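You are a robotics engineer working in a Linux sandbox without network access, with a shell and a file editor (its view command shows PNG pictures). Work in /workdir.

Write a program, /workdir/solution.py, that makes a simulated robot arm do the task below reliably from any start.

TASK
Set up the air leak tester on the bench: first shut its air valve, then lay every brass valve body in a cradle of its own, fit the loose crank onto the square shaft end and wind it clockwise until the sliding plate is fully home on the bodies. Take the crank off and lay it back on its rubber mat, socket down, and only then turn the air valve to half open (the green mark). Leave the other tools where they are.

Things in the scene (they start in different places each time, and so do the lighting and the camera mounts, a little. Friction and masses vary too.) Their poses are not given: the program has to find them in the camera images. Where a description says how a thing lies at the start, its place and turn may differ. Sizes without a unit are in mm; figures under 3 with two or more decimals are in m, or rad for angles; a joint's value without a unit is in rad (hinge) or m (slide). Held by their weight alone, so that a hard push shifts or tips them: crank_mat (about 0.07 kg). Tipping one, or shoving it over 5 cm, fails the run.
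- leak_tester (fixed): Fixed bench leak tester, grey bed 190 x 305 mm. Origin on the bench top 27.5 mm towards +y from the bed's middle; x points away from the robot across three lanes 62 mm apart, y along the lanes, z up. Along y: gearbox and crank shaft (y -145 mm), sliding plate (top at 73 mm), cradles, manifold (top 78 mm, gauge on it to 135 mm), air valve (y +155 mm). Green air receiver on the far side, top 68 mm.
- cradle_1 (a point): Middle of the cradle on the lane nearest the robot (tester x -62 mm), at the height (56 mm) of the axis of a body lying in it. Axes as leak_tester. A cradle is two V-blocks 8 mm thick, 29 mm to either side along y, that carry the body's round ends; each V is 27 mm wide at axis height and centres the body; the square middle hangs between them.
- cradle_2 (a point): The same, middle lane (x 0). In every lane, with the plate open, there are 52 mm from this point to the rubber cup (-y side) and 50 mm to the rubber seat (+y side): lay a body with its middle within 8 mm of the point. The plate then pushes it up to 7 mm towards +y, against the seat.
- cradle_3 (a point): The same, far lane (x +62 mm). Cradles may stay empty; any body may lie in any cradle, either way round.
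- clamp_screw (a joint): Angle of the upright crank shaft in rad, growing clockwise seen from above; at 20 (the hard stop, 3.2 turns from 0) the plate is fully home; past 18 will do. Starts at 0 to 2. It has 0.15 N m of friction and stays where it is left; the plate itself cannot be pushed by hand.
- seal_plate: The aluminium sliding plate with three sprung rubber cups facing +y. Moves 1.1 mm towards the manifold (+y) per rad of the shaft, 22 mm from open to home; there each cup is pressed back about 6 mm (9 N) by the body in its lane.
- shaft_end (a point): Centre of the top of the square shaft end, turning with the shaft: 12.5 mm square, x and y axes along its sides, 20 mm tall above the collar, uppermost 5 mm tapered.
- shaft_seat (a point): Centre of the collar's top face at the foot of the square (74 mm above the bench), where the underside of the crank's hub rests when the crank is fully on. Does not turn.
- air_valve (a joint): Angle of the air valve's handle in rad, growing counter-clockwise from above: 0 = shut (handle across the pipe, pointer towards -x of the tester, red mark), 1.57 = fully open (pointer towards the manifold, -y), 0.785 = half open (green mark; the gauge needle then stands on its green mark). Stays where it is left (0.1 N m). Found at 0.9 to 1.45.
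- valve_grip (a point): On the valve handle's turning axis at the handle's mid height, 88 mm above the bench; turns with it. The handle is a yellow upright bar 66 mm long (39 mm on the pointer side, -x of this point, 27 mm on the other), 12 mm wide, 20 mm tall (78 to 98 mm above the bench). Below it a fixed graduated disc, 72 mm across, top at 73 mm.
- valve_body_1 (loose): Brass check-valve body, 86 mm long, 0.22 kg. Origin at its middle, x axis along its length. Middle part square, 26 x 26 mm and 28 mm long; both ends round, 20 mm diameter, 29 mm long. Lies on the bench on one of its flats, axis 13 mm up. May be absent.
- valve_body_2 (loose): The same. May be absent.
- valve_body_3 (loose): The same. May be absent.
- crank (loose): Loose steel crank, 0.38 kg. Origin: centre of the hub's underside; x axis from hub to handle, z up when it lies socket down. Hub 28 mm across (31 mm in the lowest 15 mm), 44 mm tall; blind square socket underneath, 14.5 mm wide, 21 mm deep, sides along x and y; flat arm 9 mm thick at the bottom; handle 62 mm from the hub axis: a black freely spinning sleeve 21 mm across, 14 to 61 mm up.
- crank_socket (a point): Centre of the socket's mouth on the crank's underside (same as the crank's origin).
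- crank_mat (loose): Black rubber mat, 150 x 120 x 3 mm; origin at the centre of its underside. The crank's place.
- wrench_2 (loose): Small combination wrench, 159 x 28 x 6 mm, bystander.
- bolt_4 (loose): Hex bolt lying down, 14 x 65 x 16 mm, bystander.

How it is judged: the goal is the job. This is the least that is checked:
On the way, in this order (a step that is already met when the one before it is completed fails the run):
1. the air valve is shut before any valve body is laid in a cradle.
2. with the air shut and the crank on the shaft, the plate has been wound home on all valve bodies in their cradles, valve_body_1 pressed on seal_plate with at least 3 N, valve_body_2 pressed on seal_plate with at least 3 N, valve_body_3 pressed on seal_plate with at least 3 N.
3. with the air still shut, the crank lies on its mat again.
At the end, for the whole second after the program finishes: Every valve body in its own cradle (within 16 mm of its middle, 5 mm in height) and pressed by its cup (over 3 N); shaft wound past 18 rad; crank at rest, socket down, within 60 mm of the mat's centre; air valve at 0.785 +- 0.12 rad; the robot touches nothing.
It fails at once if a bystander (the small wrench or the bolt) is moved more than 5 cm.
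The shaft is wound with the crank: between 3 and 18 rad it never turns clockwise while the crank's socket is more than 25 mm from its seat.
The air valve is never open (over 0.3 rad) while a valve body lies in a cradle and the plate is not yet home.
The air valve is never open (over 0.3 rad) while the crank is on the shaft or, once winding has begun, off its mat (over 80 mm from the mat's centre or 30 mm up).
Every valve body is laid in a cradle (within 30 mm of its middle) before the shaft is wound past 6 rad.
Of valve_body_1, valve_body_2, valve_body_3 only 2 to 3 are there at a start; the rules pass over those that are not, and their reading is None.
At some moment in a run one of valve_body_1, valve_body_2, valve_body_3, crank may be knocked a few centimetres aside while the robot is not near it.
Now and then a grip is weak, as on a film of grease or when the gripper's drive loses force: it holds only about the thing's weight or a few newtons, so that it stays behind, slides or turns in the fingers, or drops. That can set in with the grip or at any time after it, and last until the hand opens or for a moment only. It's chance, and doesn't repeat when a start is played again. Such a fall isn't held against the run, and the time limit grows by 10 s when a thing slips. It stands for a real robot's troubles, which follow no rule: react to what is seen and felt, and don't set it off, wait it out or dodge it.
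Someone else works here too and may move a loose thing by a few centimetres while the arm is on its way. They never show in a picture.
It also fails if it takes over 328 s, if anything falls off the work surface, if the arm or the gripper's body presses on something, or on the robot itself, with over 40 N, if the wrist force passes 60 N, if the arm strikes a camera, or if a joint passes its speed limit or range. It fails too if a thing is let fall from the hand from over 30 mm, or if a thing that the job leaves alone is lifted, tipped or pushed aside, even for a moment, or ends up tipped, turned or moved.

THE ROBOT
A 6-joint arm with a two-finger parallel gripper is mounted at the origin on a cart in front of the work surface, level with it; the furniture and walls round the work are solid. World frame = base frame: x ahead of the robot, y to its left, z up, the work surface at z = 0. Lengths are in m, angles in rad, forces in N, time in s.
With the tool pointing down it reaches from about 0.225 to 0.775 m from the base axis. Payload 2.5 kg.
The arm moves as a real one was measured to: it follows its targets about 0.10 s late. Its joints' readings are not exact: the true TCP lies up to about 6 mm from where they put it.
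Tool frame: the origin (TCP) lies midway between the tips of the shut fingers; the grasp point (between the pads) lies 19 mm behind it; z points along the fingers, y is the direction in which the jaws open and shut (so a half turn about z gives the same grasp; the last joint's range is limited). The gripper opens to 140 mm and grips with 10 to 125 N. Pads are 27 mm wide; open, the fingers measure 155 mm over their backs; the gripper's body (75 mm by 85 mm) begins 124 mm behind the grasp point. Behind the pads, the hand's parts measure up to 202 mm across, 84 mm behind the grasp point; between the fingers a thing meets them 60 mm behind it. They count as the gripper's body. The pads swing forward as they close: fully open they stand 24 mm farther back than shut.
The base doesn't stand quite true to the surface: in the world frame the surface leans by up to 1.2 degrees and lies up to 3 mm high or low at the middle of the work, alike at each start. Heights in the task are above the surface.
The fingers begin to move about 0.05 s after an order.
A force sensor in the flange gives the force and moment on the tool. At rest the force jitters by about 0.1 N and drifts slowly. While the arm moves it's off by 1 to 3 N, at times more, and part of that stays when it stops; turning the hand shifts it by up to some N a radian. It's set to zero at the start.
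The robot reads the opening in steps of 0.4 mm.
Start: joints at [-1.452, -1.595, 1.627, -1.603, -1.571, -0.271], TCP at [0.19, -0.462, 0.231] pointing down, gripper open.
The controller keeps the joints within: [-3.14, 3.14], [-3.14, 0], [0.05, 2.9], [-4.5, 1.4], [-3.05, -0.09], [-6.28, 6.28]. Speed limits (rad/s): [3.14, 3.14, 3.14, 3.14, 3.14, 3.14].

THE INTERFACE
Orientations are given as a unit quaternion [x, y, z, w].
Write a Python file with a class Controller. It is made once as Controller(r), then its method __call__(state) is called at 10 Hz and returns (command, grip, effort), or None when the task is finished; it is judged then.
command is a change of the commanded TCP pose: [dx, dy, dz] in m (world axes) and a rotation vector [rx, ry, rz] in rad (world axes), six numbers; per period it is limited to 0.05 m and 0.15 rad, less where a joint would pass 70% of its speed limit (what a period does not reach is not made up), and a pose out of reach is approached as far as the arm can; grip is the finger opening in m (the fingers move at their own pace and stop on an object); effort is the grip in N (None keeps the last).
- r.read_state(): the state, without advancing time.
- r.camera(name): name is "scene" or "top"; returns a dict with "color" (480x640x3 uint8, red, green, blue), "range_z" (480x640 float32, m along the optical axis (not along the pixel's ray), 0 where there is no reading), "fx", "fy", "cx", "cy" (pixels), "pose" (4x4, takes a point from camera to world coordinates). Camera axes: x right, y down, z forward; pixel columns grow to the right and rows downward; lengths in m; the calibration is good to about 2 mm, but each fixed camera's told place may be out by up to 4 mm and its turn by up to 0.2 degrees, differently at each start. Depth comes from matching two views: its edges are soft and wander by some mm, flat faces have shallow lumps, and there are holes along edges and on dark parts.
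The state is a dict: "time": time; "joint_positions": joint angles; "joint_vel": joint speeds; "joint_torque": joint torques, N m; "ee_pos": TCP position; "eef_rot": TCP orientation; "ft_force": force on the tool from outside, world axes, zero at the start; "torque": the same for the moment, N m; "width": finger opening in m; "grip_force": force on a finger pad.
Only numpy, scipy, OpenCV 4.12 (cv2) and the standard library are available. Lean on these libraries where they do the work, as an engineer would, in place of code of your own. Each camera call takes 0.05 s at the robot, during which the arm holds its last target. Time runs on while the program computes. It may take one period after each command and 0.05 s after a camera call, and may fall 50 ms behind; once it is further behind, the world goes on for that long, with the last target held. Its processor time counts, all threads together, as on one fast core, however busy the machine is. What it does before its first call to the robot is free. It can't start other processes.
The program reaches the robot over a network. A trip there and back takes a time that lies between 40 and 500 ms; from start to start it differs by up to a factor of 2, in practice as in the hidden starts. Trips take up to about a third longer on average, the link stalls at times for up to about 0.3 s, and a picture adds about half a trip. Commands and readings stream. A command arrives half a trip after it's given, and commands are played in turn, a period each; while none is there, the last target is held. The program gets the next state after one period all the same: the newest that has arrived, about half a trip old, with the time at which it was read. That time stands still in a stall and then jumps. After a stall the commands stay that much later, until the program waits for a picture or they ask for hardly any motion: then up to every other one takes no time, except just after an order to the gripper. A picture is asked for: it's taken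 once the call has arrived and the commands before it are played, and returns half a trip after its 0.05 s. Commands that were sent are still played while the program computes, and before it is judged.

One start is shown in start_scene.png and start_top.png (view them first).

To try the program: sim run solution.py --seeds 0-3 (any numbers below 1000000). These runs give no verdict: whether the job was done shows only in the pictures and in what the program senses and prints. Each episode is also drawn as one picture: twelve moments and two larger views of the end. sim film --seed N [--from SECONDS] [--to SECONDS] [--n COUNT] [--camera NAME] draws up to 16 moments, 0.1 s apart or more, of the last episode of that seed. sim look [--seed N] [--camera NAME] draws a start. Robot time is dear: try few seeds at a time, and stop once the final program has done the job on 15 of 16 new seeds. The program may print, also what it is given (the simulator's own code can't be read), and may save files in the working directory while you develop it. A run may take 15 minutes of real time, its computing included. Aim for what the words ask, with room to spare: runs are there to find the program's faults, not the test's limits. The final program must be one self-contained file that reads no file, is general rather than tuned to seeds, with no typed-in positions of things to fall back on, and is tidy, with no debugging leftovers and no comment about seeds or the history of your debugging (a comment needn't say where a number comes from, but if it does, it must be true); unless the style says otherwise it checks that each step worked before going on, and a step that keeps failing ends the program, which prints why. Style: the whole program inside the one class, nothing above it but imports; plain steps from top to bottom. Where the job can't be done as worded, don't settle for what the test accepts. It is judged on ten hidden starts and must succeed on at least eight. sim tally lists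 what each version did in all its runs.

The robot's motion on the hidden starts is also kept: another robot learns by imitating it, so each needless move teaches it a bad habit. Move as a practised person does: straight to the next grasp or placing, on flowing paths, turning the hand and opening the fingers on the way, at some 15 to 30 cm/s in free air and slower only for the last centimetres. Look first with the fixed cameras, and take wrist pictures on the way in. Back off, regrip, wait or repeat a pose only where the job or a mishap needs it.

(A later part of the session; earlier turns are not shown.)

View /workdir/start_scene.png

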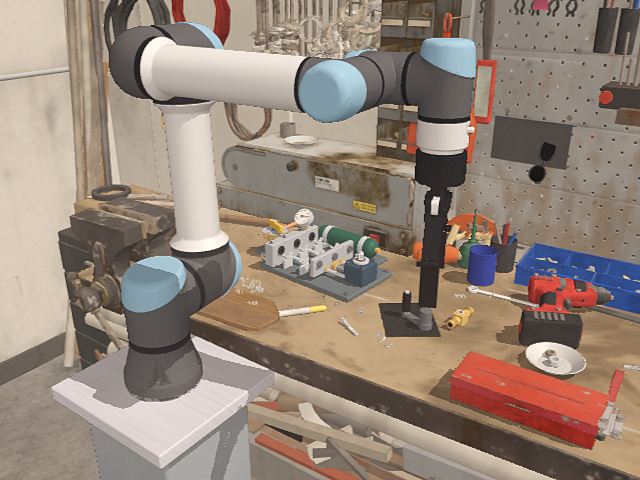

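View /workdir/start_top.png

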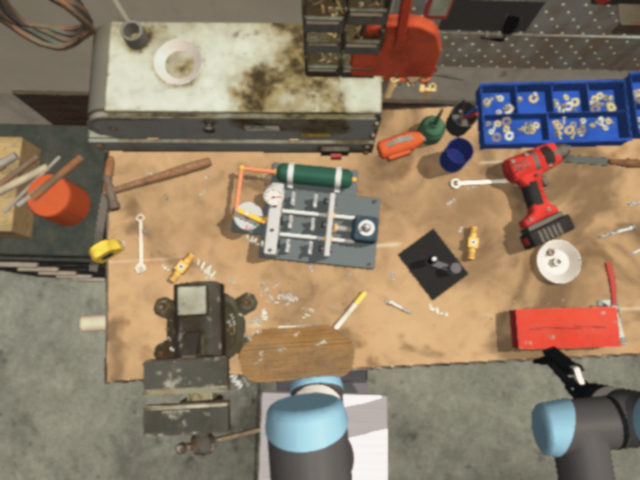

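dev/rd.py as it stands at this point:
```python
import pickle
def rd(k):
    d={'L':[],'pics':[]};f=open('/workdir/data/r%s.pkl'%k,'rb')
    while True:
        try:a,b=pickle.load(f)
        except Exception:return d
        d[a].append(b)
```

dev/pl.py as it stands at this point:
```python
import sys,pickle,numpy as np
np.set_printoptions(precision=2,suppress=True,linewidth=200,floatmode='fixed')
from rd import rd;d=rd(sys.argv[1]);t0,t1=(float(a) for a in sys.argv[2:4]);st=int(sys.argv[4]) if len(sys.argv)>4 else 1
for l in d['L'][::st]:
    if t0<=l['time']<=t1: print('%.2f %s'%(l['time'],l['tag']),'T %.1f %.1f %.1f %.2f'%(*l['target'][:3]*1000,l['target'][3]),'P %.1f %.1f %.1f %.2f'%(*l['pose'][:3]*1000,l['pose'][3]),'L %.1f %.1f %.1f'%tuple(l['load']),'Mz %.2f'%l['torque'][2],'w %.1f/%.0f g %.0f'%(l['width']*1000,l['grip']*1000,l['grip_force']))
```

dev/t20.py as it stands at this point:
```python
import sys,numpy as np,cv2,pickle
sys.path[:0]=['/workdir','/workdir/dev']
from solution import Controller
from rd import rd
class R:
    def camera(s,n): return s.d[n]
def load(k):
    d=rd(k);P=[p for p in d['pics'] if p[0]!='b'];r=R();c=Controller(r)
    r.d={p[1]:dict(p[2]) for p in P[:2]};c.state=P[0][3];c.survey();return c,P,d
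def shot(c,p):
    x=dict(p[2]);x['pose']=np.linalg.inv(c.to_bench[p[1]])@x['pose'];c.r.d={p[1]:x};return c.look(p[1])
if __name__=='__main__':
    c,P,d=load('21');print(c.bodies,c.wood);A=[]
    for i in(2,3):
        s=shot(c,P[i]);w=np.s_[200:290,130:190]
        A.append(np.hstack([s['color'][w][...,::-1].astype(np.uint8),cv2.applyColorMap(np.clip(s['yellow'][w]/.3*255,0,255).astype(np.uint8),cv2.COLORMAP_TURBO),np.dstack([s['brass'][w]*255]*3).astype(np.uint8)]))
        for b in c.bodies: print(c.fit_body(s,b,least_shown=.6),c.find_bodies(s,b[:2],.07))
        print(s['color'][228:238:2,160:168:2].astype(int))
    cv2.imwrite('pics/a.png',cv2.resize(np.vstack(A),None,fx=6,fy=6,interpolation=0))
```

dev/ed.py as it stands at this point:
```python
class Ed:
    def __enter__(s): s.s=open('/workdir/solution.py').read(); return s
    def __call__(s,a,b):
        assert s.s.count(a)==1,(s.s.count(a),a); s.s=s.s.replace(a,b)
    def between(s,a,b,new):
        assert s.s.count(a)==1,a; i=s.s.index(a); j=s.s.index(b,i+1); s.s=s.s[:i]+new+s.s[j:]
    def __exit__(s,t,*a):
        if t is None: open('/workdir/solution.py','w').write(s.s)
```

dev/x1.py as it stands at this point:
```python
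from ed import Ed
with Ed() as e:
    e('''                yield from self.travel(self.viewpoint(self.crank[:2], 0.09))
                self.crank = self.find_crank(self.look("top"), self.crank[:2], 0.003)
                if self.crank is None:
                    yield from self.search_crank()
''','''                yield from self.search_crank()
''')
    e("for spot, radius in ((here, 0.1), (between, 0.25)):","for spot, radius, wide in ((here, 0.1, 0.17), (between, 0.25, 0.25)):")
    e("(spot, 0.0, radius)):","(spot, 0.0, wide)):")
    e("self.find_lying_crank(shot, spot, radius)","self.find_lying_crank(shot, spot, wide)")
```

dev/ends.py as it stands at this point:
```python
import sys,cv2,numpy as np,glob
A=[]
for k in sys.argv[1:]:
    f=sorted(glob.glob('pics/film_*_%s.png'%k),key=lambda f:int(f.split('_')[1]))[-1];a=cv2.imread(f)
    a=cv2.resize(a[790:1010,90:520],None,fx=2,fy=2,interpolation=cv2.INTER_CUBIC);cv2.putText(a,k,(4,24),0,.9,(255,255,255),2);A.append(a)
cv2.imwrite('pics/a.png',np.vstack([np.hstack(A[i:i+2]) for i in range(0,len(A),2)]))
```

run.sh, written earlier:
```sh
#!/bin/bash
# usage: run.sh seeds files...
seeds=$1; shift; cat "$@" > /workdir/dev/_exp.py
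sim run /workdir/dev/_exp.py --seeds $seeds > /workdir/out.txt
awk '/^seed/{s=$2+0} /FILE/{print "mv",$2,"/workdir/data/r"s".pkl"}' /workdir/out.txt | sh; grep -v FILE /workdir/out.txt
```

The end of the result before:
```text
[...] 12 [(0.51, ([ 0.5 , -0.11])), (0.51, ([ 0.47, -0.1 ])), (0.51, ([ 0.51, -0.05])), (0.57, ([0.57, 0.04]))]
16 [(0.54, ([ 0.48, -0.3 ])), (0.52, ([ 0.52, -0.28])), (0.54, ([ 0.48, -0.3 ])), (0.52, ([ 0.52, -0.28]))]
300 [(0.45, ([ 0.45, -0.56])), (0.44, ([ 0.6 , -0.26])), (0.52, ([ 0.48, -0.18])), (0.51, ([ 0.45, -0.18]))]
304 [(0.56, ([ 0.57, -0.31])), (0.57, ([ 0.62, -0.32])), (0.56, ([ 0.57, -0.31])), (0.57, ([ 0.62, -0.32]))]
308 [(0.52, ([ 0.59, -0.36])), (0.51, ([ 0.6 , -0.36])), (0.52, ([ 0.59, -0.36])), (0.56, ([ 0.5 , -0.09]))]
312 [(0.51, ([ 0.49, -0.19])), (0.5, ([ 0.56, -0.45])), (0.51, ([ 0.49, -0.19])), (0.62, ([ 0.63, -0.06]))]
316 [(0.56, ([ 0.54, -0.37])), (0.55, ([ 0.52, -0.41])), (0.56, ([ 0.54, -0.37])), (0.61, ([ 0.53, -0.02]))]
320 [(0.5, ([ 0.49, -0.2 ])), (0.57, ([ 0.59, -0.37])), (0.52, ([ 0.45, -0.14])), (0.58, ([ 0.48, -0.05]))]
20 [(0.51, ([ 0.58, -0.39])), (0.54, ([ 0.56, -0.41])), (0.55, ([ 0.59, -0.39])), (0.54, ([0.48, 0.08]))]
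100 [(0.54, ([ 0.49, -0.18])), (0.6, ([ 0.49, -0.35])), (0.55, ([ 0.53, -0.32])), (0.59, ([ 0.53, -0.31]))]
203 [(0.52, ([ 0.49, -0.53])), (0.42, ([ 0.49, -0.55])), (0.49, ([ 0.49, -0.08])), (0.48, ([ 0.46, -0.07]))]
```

```bash
cd /workdir; python3 - <<'EOF'
import sys;sys.path.insert(0,'dev')
from rd import rd
import numpy as np
for k in (20,21,22,23,100,101,102,103,307,309,312,314,316,318,319,406):
    L=rd(k)['L'];F=np.array([np.linalg.norm(l['ft_force']) for l in L]);i=F.argmax()
    v=[l for l in L if 'turn_valve' in l['tag'] and l['time']<12]
    print(k,round(F[i]),L[i]['tag'],round(L[i]['time'],1),'| valve',round(max(np.linalg.norm(l['ft_force']) for l in v)),((v[-1]['target']-v[0]['target'])[:2]*1000).round(1))
EOF
python3 dev/pl.py 319 4 7.5 1 | cut -c1-160
```

```text
20 25 turn_valve 6.1 | valve 25 [2.2 5.2]
21 24 turn_valve 5.9 | valve 24 [-3.2 -4.8]
22 14 turn_valve 6.9 | valve 14 [0.5 1.1]
23 23 turn_valve 7.3 | valve 23 [-1.2  2. ]
100 26 turn_valve 6.0 | valve 26 [2.4 5.8]
101 19 wind/wind/move 61.8 | valve 18 [-1.6 -0.9]
102 25 turn_valve 6.7 | valve 25 [-4.3 -3.8]
103 26 turn_valve/close 4.9 | valve 26 [-0.4 -8.5]
307 24 turn_valve 6.0 | valve 24 [-2.5 -5. ]
309 56 free_hand/release 67.2 | valve 29 [-8.2  2.4]
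312 27 take_valve/travel/move 85.5 | valve 25 [2.3 1.3]
314 17 pick_crank/close 65.2 | valve 16 [0.9 0.9]
316 19 turn_valve/close 4.6 | valve 19 [ 1.9 -0.5]
318 31 turn_valve 7.2 | valve 31 [ 5.2 -0.5]
319 32 take_valve/travel/move 58.7 | valve 26 [ 3.1 -4.5]
406 19 turn_valve 6.9 | valve 19 [-1.5 -1.2]
4.00 take_valve/travel/move T 557.4 204.3 91.6 -2.14 P 545.4 182.2 120.7 -2.11 L 0.4 0.4 0.5 Mz 0.01 w 40.1/40 g 0
4.08 take_valve/travel/move T 557.5 204.5 84.7 -2.14 P 551.9 194.0 115.0 -2.13 L 0.4 0.6 0.9 Mz 0.01 w 40.1/40 g 0
4.19 take_valve/travel/move T 557.5 204.6 80.0 -2.14 P 556.0 201.8 104.2 -2.14 L 0.2 0.3 0.2 Mz 0.01 w 40.1/40 g 0
4.30 take_valve/settle T 557.5 204.6 80.0 -2.14 P 557.1 204.0 93.8 -2.14 L 0.1 0.0 0.1 Mz 0.01 w 40.1/40 g 0
4.34 take_valve/settle T 557.5 204.6 80.0 -2.14 P 557.3 204.2 90.5 -2.14 L 0.1 -0.0 -0.1 Mz -0.00 w 40.1/40 g 0
4.50 take_valve/settle T 557.5 204.6 80.0 -2.14 P 557.4 204.5 81.4 -2.14 L 0.1 -0.0 -0.4 Mz 0.01 w 40.1/40 g 0
4.60 turn_valve/close T 557.5 204.6 80.0 -2.14 P 557.4 204.6 80.0 -2.14 L 0.0 0.0 0.0 Mz 0.02 w 40.1/0 g 0
4.70 turn_valve/close T 557.5 204.6 80.0 -2.14 P 557.5 204.6 80.0 -2.14 L -0.0 -0.0 0.1 Mz 0.01 w 40.1/0 g 0
4.80 turn_valve/close T 557.5 204.6 80.0 -2.14 P 557.5 204.6 80.0 -2.14 L -0.0 -0.0 0.4 Mz 0.02 w 40.1/0 g 0
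4.89 turn_valve/close T 557.5 204.6 80.0 -2.14 P 557.5 204.6 80.0 -2.14 L -0.0 0.0 0.4 Mz 0.00 w 30.2/0 g 0
4.99 turn_valve/close T 557.5 204.6 80.0 -2.14 P 559.5 203.1 80.4 -2.14 L 20.8 -9.2 -12.4 Mz 0.17 w 14.4/0 g 12
5.09 turn_valve T 561.0 202.3 80.0 -2.14 P 559.9 202.8 80.4 -2.14 L 20.7 -9.0 -11.1 Mz 0.17 w 13.6/0 g 12
5.20 turn_valve T 561.3 202.1 80.0 -2.14 P 559.9 202.8 80.3 -2.14 L 20.6 -9.0 -11.1 Mz 0.18 w 13.6/0 g 12
5.30 turn_valve T 561.4 202.1 80.0 -2.15 P 559.9 202.8 80.3 -2.14 L 20.6 -8.9 -11.2 Mz 0.19 w 13.6/0 g 12
5.38 turn_valve T 561.5 202.0 80.0 -2.17 P 560.6 202.3 80.4 -2.14 L 20.0 -9.3 -10.8 Mz 0.15 w 12.1/0 g 12
5.49 turn_valve T 561.7 201.9 80.0 -2.21 P 561.5 201.7 80.2 -2.14 L 1.5 -3.2 2.9 Mz 0.11 w 11.3/0 g 12
5.60 turn_valve T 561.7 201.9 80.0 -2.26 P 561.6 201.7 80.3 -2.14 L -0.7 -2.6 3.5 Mz 0.12 w 11.3/0 g 12
5.69 turn_valve T 561.7 201.7 80.0 -2.33 P 561.6 201.7 80.3 -2.15 L -1.1 -2.6 4.2 Mz 0.12 w 11.3/0 g 12
5.80 turn_valve T 561.4 201.3 80.0 -2.41 P 561.7 201.7 80.3 -2.18 L -1.7 -2.5 4.0 Mz 0.13 w 11.3/0 g 12
5.89 turn_valve T 561.1 200.8 80.0 -2.49 P 561.8 201.6 80.3 -2.22 L -1.9 -2.4 4.4 Mz 0.14 w 11.3/0 g 12
6.00 turn_valve T 560.8 200.4 80.0 -2.58 P 561.8 201.5 80.3 -2.28 L -1.3 -2.2 3.9 Mz 0.14 w 11.3/0 g 12
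6.10 turn_valve T 560.7 200.2 80.0 -2.67 P 561.8 201.4 80.3 -2.35 L 0.7 -1.1 2.4 Mz 0.14 w 11.3/0 g 12
6.18 turn_valve T 560.6 200.1 80.0 -2.76 P 561.8 201.3 80.3 -2.41 L 3.6 0.7 0.2 Mz 0.15 w 11.3/0 g 12
6.29 turn_valve T 560.6 200.0 80.0 -2.85 P 561.8 201.1 80.3 -2.50 L 7.7 3.3 -3.2 Mz 0.16 w 11.3/0 g 12
6.40 turn_valve T 560.5 200.0 80.0 -2.94 P 561.9 200.8 80.3 -2.60 L 10.4 4.4 -4.6 Mz 0.17 w 11.3/0 g 12
6.50 turn_valve T 560.5 200.0 80.0 -3.01 P 561.9 200.7 80.3 -2.69 L 11.9 4.6 -6.2 Mz 0.16 w 11.3/0 g 12
6.60 turn_valve T 560.5 200.0 80.0 -3.08 P 561.9 200.6 80.3 -2.78 L 12.8 4.3 -6.8 Mz 0.16 w 11.3/0 g 12
6.69 turn_valve T 560.6 200.0 80.0 -3.13 P 561.9 200.4 80.3 -2.86 L 13.4 3.9 -7.4 Mz 0.16 w 11.3/0 g 12
6.80 turn_valve T 560.6 200.0 80.0 -3.17 P 562.0 200.3 80.3 -2.95 L 13.6 3.3 -7.5 Mz 0.16 w 11.3/0 g 12
6.90 turn_valve T 560.6 200.0 80.0 -3.19 P 562.0 200.2 80.3 -3.02 L 13.5 2.6 -7.4 Mz 0.18 w 11.3/0 g 12
7.00 turn_valve T 560.6 200.1 80.0 -3.20 P 562.0 200.1 80.3 -3.09 L 13.3 2.0 -6.7 Mz 0.16 w 11.3/0 g 12
7.09 turn_valve T 560.6 200.1 80.0 -3.20 P 562.0 200.1 80.3 -3.13 L 13.1 1.6 -6.6 Mz 0.17 w 11.3/0 g 12
7.20 turn_valve T 560.6 200.1 80.0 -3.20 P 562.0 200.0 80.3 -3.17 L 12.9 1.2 -6.0 Mz 0.14 w 11.3/0 g 12
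7.30 turn_valve T 560.6 200.1 80.0 -3.20 P 562.0 200.0 80.3 -3.19 L 12.7 1.1 -6.0 Mz 0.14 w 11.3/0 g 12
7.40 turn_valve T 560.6 200.1 80.0 -3.20 P 562.0 200.0 80.3 -3.20 L 12.5 1.1 -5.9 Mz 0.14 w 11.3/0 g 12
7.50 turn_valve/release T 560.6 200.1 80.0 -3.20 P 562.0 200.0 80.3 -3.20 L 12.5 1.1 -6.0 Mz 0.14 w 11.3/40 g 12
```

```bash
cd /workdir; cat > dev/t31.py <<'EOF'
from t20 import *
for k in (1,3,4,20,21,22,23,100,101,102,103,307,309,312,314,316,318,319,406):
    c,P,d=load(k);p=[p for p in P if 'carry' in p[0]][-1];s=shot(c,p);t=p[4]
    o=[c.handle_offset(s,np.r_[t[:2],t[2]-.021,t[3]+a]) for a in(0,np.pi)];o=min(o,key=lambda x:np.hypot(*x[:2])-.02*x[2])
    L=[l for l in d['L'] if 0<l['time']-p[3]['time']<1.8]
    print(k,t[:2].round(2),round(o[1]*1000),round(max(l['ft_force'][2] for l in L)-p[3]['ft_force'][2]))
EOF
python3 dev/t31.py; python3 dev/pl.py 319 57.8 59.2 1 | cut -c1-160
```

```text
1 [ 0.45 -0.32] -4 5
3 [ 0.39 -0.33] -2 25
4 [ 0.46 -0.26] -4 6
20 [ 0.41 -0.28] -2 5
21 [ 0.44 -0.4 ] -4 11
22 [ 0.52 -0.4 ] -3 5
23 [ 0.51 -0.29] -3 9
100 [ 0.34 -0.33] -5 6
101 [ 0.36 -0.4 ] -5 11
102 [ 0.48 -0.22] -3 5
103 [ 0.44 -0.32] -4 21
307 [ 0.34 -0.31] -7 9
309 [ 0.34 -0.27] -4 6
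312 [ 0.41 -0.32] -5 26
314 [ 0.43 -0.38] -2 5
316 [ 0.37 -0.33] -5 6
318 [ 0.55 -0.32] -2 18
319 [ 0.41 -0.23] -4 32
406 [ 0.39 -0.32] -3 6
58.12 lay_crank/move T 410.0 -234.0 40.3 -1.33 P 409.8 -233.8 50.7 -1.33 L 0.0 0.0 0.1 Mz -0.01 w 25.3/0 g 40
58.22 lay_crank/move T 410.0 -234.0 33.1 -1.33 P 409.9 -233.8 50.5 -1.33 L 0.0 0.0 0.5 Mz 0.00 w 25.3/0 g 40
58.33 lay_crank/move T 410.0 -234.0 27.5 -1.33 P 409.9 -233.9 47.3 -1.33 L -0.0 0.0 0.6 Mz -0.01 w 25.3/0 g 40
58.42 lay_crank/move T 410.0 -234.0 25.0 -1.33 P 409.9 -233.9 41.0 -1.33 L 0.0 0.0 -0.2 Mz -0.00 w 25.3/0 g 40
58.52 lay_crank/release T 410.0 -234.0 25.0 -1.33 P 409.8 -233.8 34.0 -1.33 L 0.0 0.1 -0.5 Mz -0.02 w 25.3/50 g 40
58.62 lay_crank/release T 410.0 -234.0 25.0 -1.33 P 409.7 -233.7 28.4 -1.33 L -0.0 0.1 -0.2 Mz -0.01 w 25.3/50 g 40
58.71 take_valve/travel/move T 410.0 -234.0 30.7 -1.33 P 409.9 -233.8 26.0 -1.33 L -9.2 9.1 31.8 Mz -0.07 w 25.3/50 g 43
58.82 take_valve/travel/move T 410.1 -233.7 42.8 -1.33 P 410.0 -233.9 25.1 -1.33 L 0.1 -0.1 2.9 Mz -0.02 w 48.8/50 g 0
58.92 take_valve/travel/move T 411.2 -230.4 61.0 -1.32 P 409.9 -233.9 25.4 -1.33 L 0.1 -0.2 1.9 Mz 0.01 w 49.9/50 g 0
59.02 take_valve/travel/move T 417.1 -213.0 72.0 -1.27 P 409.8 -233.7 29.9 -1.33 L 0.1 -0.2 0.9 Mz -0.01 w 49.9/40 g 0
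59.12 take_valve/travel/move T 424.3 -191.4 75.7 -1.21 P 410.0 -233.4 40.6 -1.33 L 0.1 -0.3 0.4 Mz -0.00 w 49.9/40 g 0
```

```bash
cd /workdir/dev; cat > x1.py <<'EOF'
from ed import Ed
with Ed() as e:
    e('''turned to the handiest heading, and see that it has not slipped."""''','''turned to the handiest heading. Return how far its handle is seen to sag."""''')
    e('''        if not self.handle_in_place(self.look("scene"), self.crank, droop):
            raise self.Mishap("the crank has slipped in the fingers")
''','''        shot = self.look("scene")
        if not self.handle_in_place(shot, self.crank, droop):
            raise self.Mishap("the crank has slipped in the fingers")
        return -self.handle_offset(shot, self.crank)[1]
''')
    e('''        yield from self.carry_crank(np.array([*self.mat, 0.03])''','''        sag = yield from self.carry_crank(np.array([*self.mat, 0.03])''')
    e('''self.crank_grasp(self.crank) + 0.001 * self.UP''','''self.crank_grasp(self.crank) + max(sag, 0.004) * self.UP''')
EOF
python3 x1.py; cd ..; awk 'length>126{print FNR": "$0}' solution.py; sim run solution.py --seeds 500-503
```

```text
seed 500: ran (68.31 s, 0.56 s of it while the program computed)
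  peaks (forces smoothed over 0.04 s; joint_speed as a share of its limit): {'wrist_N': 28.24, 'joint_speed': 0.31}; upsets: ['valve_body_1 was moved 22 mm at 8.8 s']
  printed:
    Done: bodies clamped, crank on its mat, air half open.
seed 501: ran (68.98 s, 0.78 s of it while the program computed)
  peaks (forces smoothed over 0.04 s; joint_speed as a share of its limit): {'wrist_N': 26.88, 'joint_speed': 0.36}; upsets: ['crank knocked at 11.8 s']
  printed:
    Done: bodies clamped, crank on its mat, air half open.
seed 502: ran (63.81 s, 0.68 s of it while the program computed)
  peaks (forces smoothed over 0.04 s; joint_speed as a share of its limit): {'wrist_N': 21.29, 'joint_speed': 0.32}; upsets: ['valve_body_1 was moved 20 mm at 3.6 s', 'valve_body_1 knocked at 52.1 s']
  printed:
    25.4 s: the thing in the fingers was lost
    Done: bodies clamped, crank on its mat, air half open.
seed 503: ran (78.83 s, 0.59 s of it while the program computed)
  peaks (forces smoothed over 0.04 s; joint_speed as a share of its limit): {'wrist_N': 19.68, 'joint_speed': 0.39}; upsets: ['crank knocked at 60.2 s']
  printed:
    62.1 s: the crank does not lie on its mat
    Done: bodies clamped, crank on its mat, air half open.
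seed 500 drawn, picture: /workdir/pics/film_114_500.png
seed 501 drawn, picture: /workdir/pics/film_114_501.png
seed 502 drawn, picture: /workdir/pics/film_114_502.png
seed 503 drawn, picture: /workdir/pics/film_114_503.png
4 run
```

```bash
cd /workdir; sim run solution.py --seeds 504-507; python3 dev/ends.py 500 501 502 503 504 505 506 507
```

View /workdir/pics/a.png

```text
seed 504: ran (73.57 s, 1.36 s of it while the program computed)
  peaks (forces smoothed over 0.04 s; joint_speed as a share of its limit): {'wrist_N': 12.8, 'joint_speed': 0.38}; upsets: ['valve_body_1 knocked at 48.2 s']
  printed:
    Done: bodies clamped, crank on its mat, air half open.
seed 505: ran (110.22 s, 1.58 s of it while the program computed)
  peaks (forces smoothed over 0.04 s; joint_speed as a share of its limit): {'wrist_N': 23.54, 'joint_speed': 0.38}; upsets: ['crank knocked at 23.6 s']
  printed:
    37.2 s: the fingers missed the crank's hub
    44.1 s: the fingers missed the crank's hub
    51.0 s: the fingers missed the crank's hub
    57.9 s: the fingers missed the crank's hub
    64.8 s: the fingers missed the crank's hub
    71.6 s: the fingers missed the crank's hub
    78.4 s: the fingers missed the crank's hub
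    85.3 s: the fingers missed the crank's hub
    92.1 s: the fingers missed the crank's hub
    100.1 s: the crank has slipped in the fingers
    Stopped: clamp_bodies failed 10 times, the last time because the crank has slipped in the fingers
seed 506: ran (84.67 s, 0.8 s of it while the program computed)
  peaks (forces smoothed over 0.04 s; joint_speed as a share of its limit): {'wrist_N': 27.61, 'joint_speed': 0.42}; upsets: ['valve_body_1 was moved 34 mm at 3.7 s', 'crank knocked at 33.6 s']
  printed:
    Done: bodies clamped, crank on its mat, air half open.
seed 507: ran (59.37 s, 0.47 s of it while the program computed)
  peaks (forces smoothed over 0.04 s; joint_speed as a share of its limit): {'wrist_N': 26.51, 'joint_speed': 0.34}; upsets: ['valve_body_3 knocked at 16.3 s']
  printed:
    Done: bodies clamped, crank on its mat, air half open.
seed 504 drawn, picture: /workdir/pics/film_118_504.png
seed 505 drawn, picture: /workdir/pics/film_118_505.png
seed 506 drawn, picture: /workdir/pics/film_118_506.png
seed 507 drawn, picture: /workdir/pics/film_118_507.png
4 run
```

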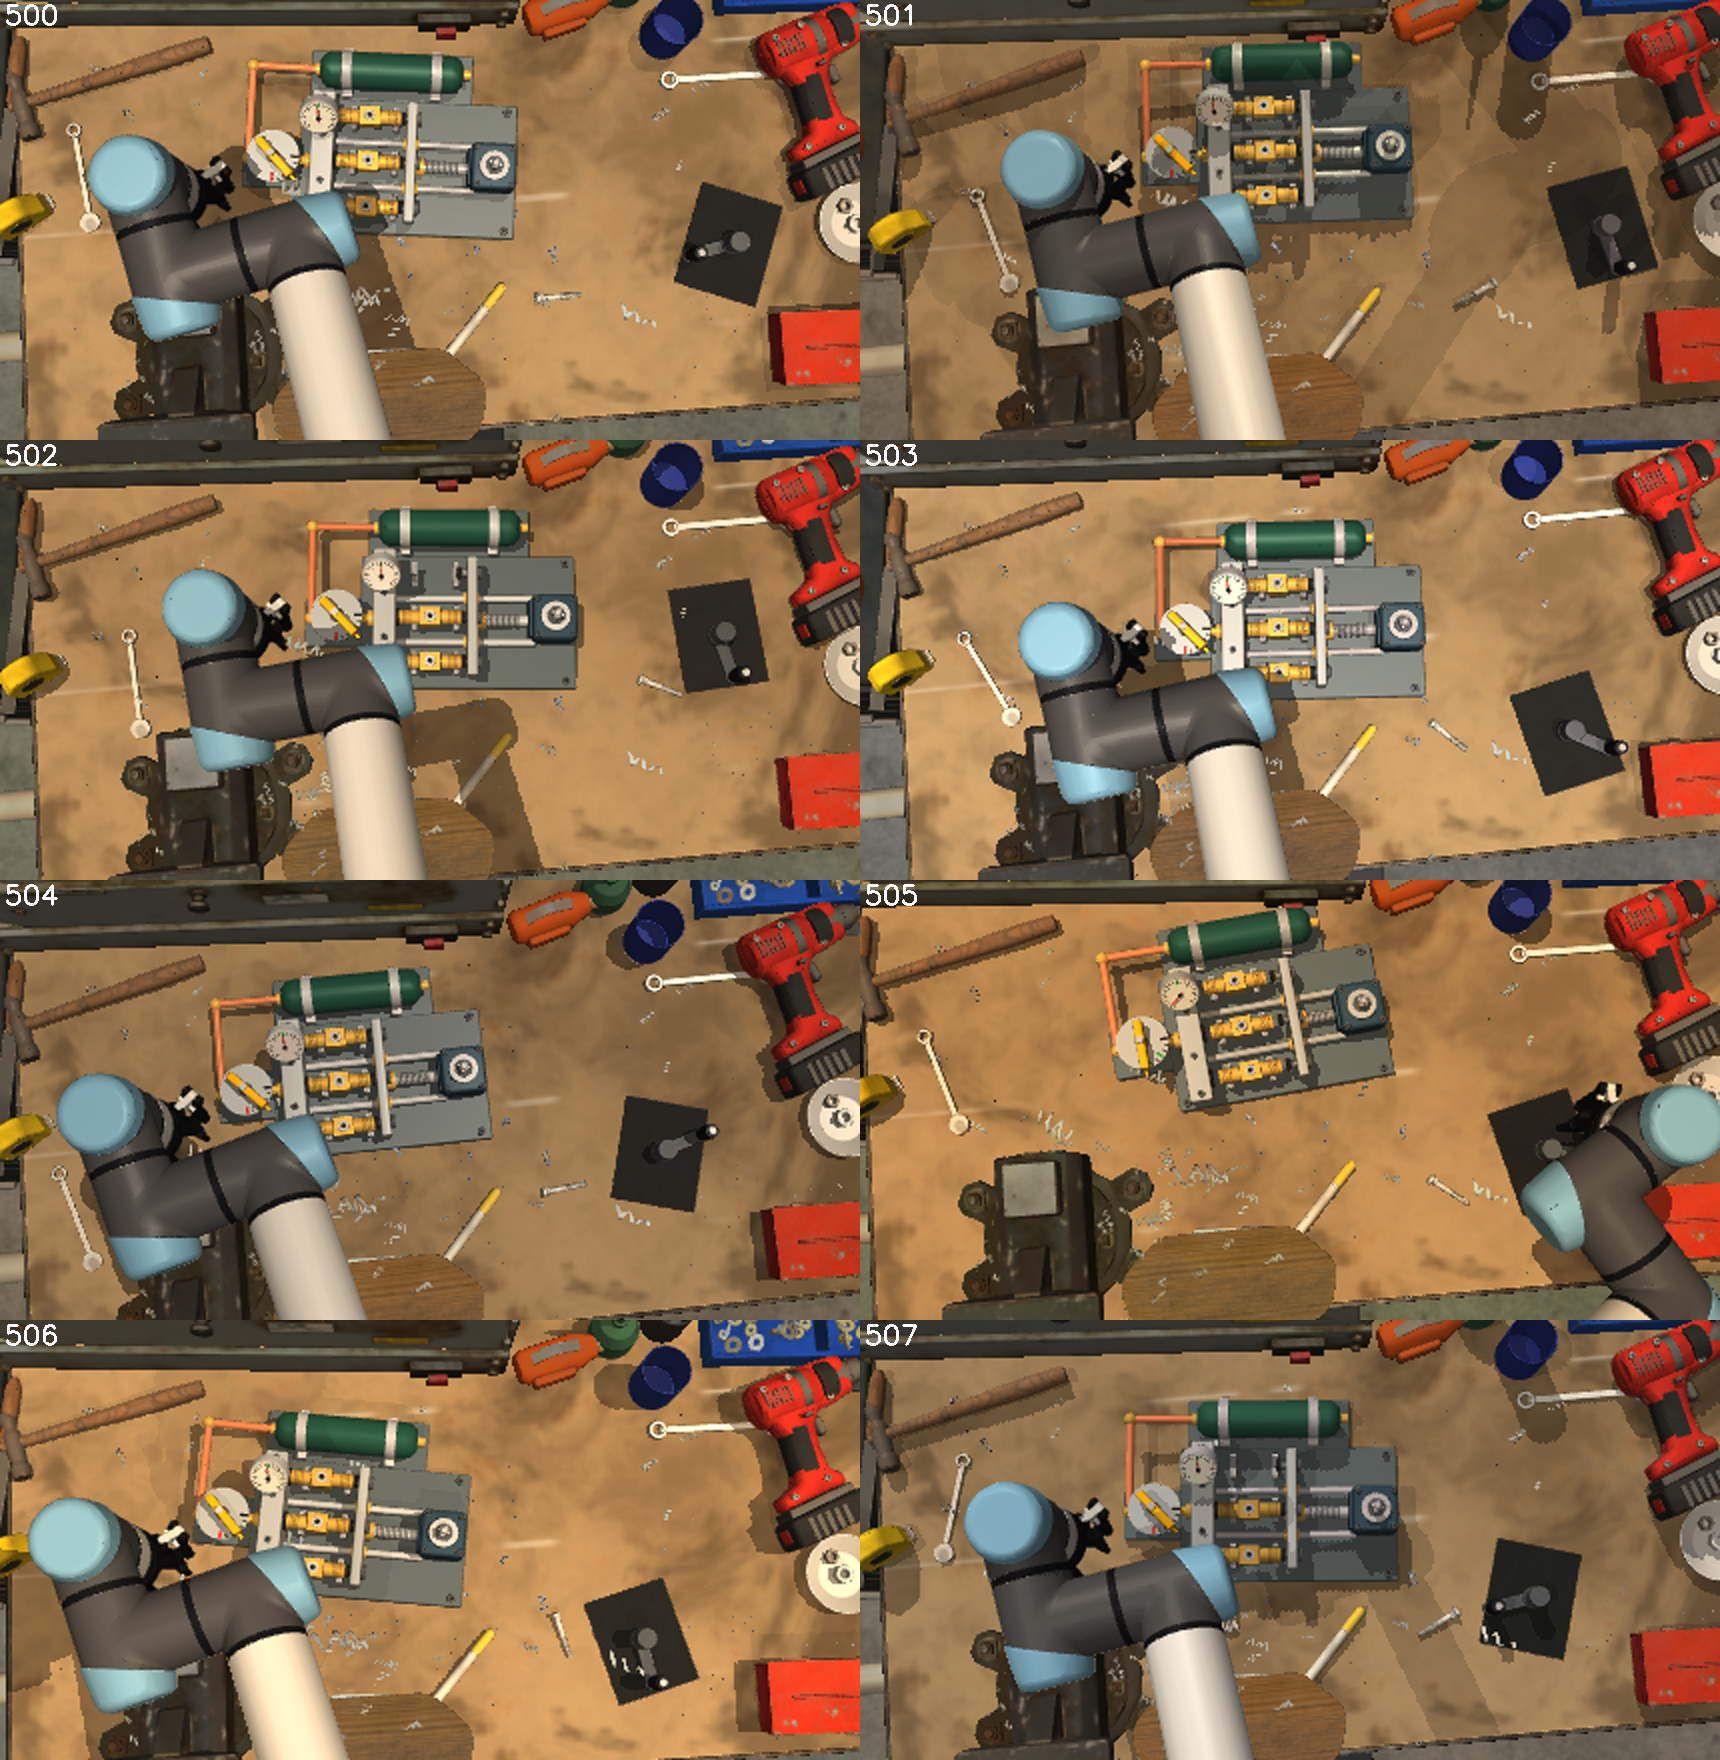

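```bash
cd /workdir; cat > dev/e7.py <<'EOF'

class Controller(Controller):
    def retry(s,step,tries=4): return super().retry(step,2)
EOF
dev/run.sh 505 solution.py dev/log.py dev/e7.py | tail -12; python3 dev/pl.py 505 36 38 2 | cut -c1-150; cat > dev/t32.py <<'EOF'
from t20 import *
c,P,d=load('505');A=[];print(c.crank,c.mat)
for p in P[8:]:
    if p[1]=='top':
        s=shot(c,p);print(p[0],round(p[3]['time'],1),[c.match_heights(s,c.mat,b,r,c.standing_crank) for b,r in((.003,.075),(0,.17))],c.find_crank(s,c.mat,.003,.075))
        w=c.window(c.mat,.15);h=c.height_map(s)[w];g=c.grid(c.cells[w][0,0],0,.15,.15,.0005)+.15
        A.append(np.hstack([cv2.resize(np.clip(c.sample(s,g,.04)*1.5,0,255).astype(np.uint8)[...,::-1],(505,505)),cv2.resize(cv2.applyColorMap(np.clip(h/.07*255,0,255).astype(np.uint8),cv2.COLORMAP_TURBO),(505,505),interpolation=0)]))
cv2.imwrite('pics/a.png',np.vstack(A[:2]))
EOF
python3 dev/t32.py
```

View /workdir/pics/a.png

```text
      13.6 held [-0. -1. -1.  0.  1.] 0.99
      17.0 scene sees True [ 0.682 -0.213  0.013] [0. 0. 0.]
      21.2 held [-0. -1. -1.  0.  0.] 0.98
      24.6 top sees True [0.549 0.42  0.013] [ 0. -0.  0.]
      29.2 held [ 0.  1. -2.  0. -7.] 0.99
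      33.0 handle [-5, -16, 1171]
    37.0 s: the fingers missed the crank's hub
      40.6 handle [-17, 22, 626]
    44.0 s: the fingers missed the crank's hub
    Stopped: clamp_bodies failed 2 times, the last time because the fingers missed the crank's hub
seed 505 drawn, picture: /workdir/pics/film_119_505.png
1 run
36.07 reach_crank/travel/move T 414.7 -356.5 27.6 -3.07 P 414.7 -357.7 65.6 -3.06 L 0.1 0.2 1.7 Mz -0.01 w 49.9/50 g 0
36.27 pick_crank/close T 414.7 -356.5 24.0 -3.07 P 414.7 -356.4 40.9 -3.07 L 0.1 -0.1 2.6 Mz -0.01 w 49.9/0 g 0
36.31 pick_crank/close T 414.7 -356.5 24.0 -3.07 P 414.6 -356.4 37.2 -3.07 L 0.1 -0.0 2.9 Mz -0.01 w 49.9/0 g 0
36.67 pick_crank/close T 414.7 -356.5 24.0 -3.07 P 414.7 -356.4 24.0 -3.07 L 0.1 -0.0 2.5 Mz 0.00 w 49.9/0 g 0
36.87 pick_crank/close T 414.7 -356.5 24.0 -3.07 P 414.8 -356.5 24.1 -3.07 L -0.3 1.2 5.0 Mz -0.01 w 18.5/0 g 39
37.07 free_hand/release T 414.7 -356.5 24.0 -3.07 P 414.8 -356.5 24.1 -3.07 L -0.2 1.1 5.2 Mz -0.00 w 18.5/36 g 39
37.27 free_hand/move T 414.7 -356.5 38.0 -3.07 P 414.8 -356.5 24.1 -3.07 L -0.3 1.1 4.9 Mz -0.01 w 18.5/36 g 39
37.47 free_hand/move T 414.7 -356.5 67.9 -3.07 P 414.7 -356.5 24.0 -3.07 L 0.1 -0.0 2.5 Mz 0.01 w 35.9/36 g 0
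37.67 free_hand/move T 414.7 -356.5 86.2 -3.07 P 414.6 -356.3 33.5 -3.07 L 0.1 0.0 1.1 Mz 0.00 w 35.9/36 g 0
37.87 free_hand/move T 414.7 -356.5 95.0 -3.07 P 414.8 -356.6 61.2 -3.07 L 0.1 0.0 2.1 Mz 0.00 w 35.9/36 g 0
[ 0.38667575 -0.38509959  0.003       0.85232934] [ 0.425 -0.363]
search_crank/travel/move 34.3 [(np.float32(0.78418255), array([ 0.404, -0.351]), np.float64(3.351032163829113)), (np.float32(0.84457755), array([ 0.344, -0.363]), np.float64(0.20943951023931956))] [ 4.14698540e-01 -3.56490765e-01  3.00000000e-03 -3.07056908e+00]
search_crank/travel/move 39.1 [(np.float32(0.76680785), array([ 0.407, -0.354]), np.float64(3.246312408709453)), (np.float32(0.8280806), array([ 0.344, -0.363]), np.float64(0.15707963267948966))] [ 4.09243959e-01 -3.54423956e-01  3.00000000e-03  3.08602873e+00]
search_crank/travel/move 42.0 [(np.float32(0.78925717), array([ 0.407, -0.354]), np.float64(3.246312408709453)), (np.float32(0.83941984), array([ 0.344, -0.363]), np.float64(0.10471975511965978))] [ 4.05717555e-01 -3.54869723e-01  3.00000000e-03  3.07882632e+00]
```

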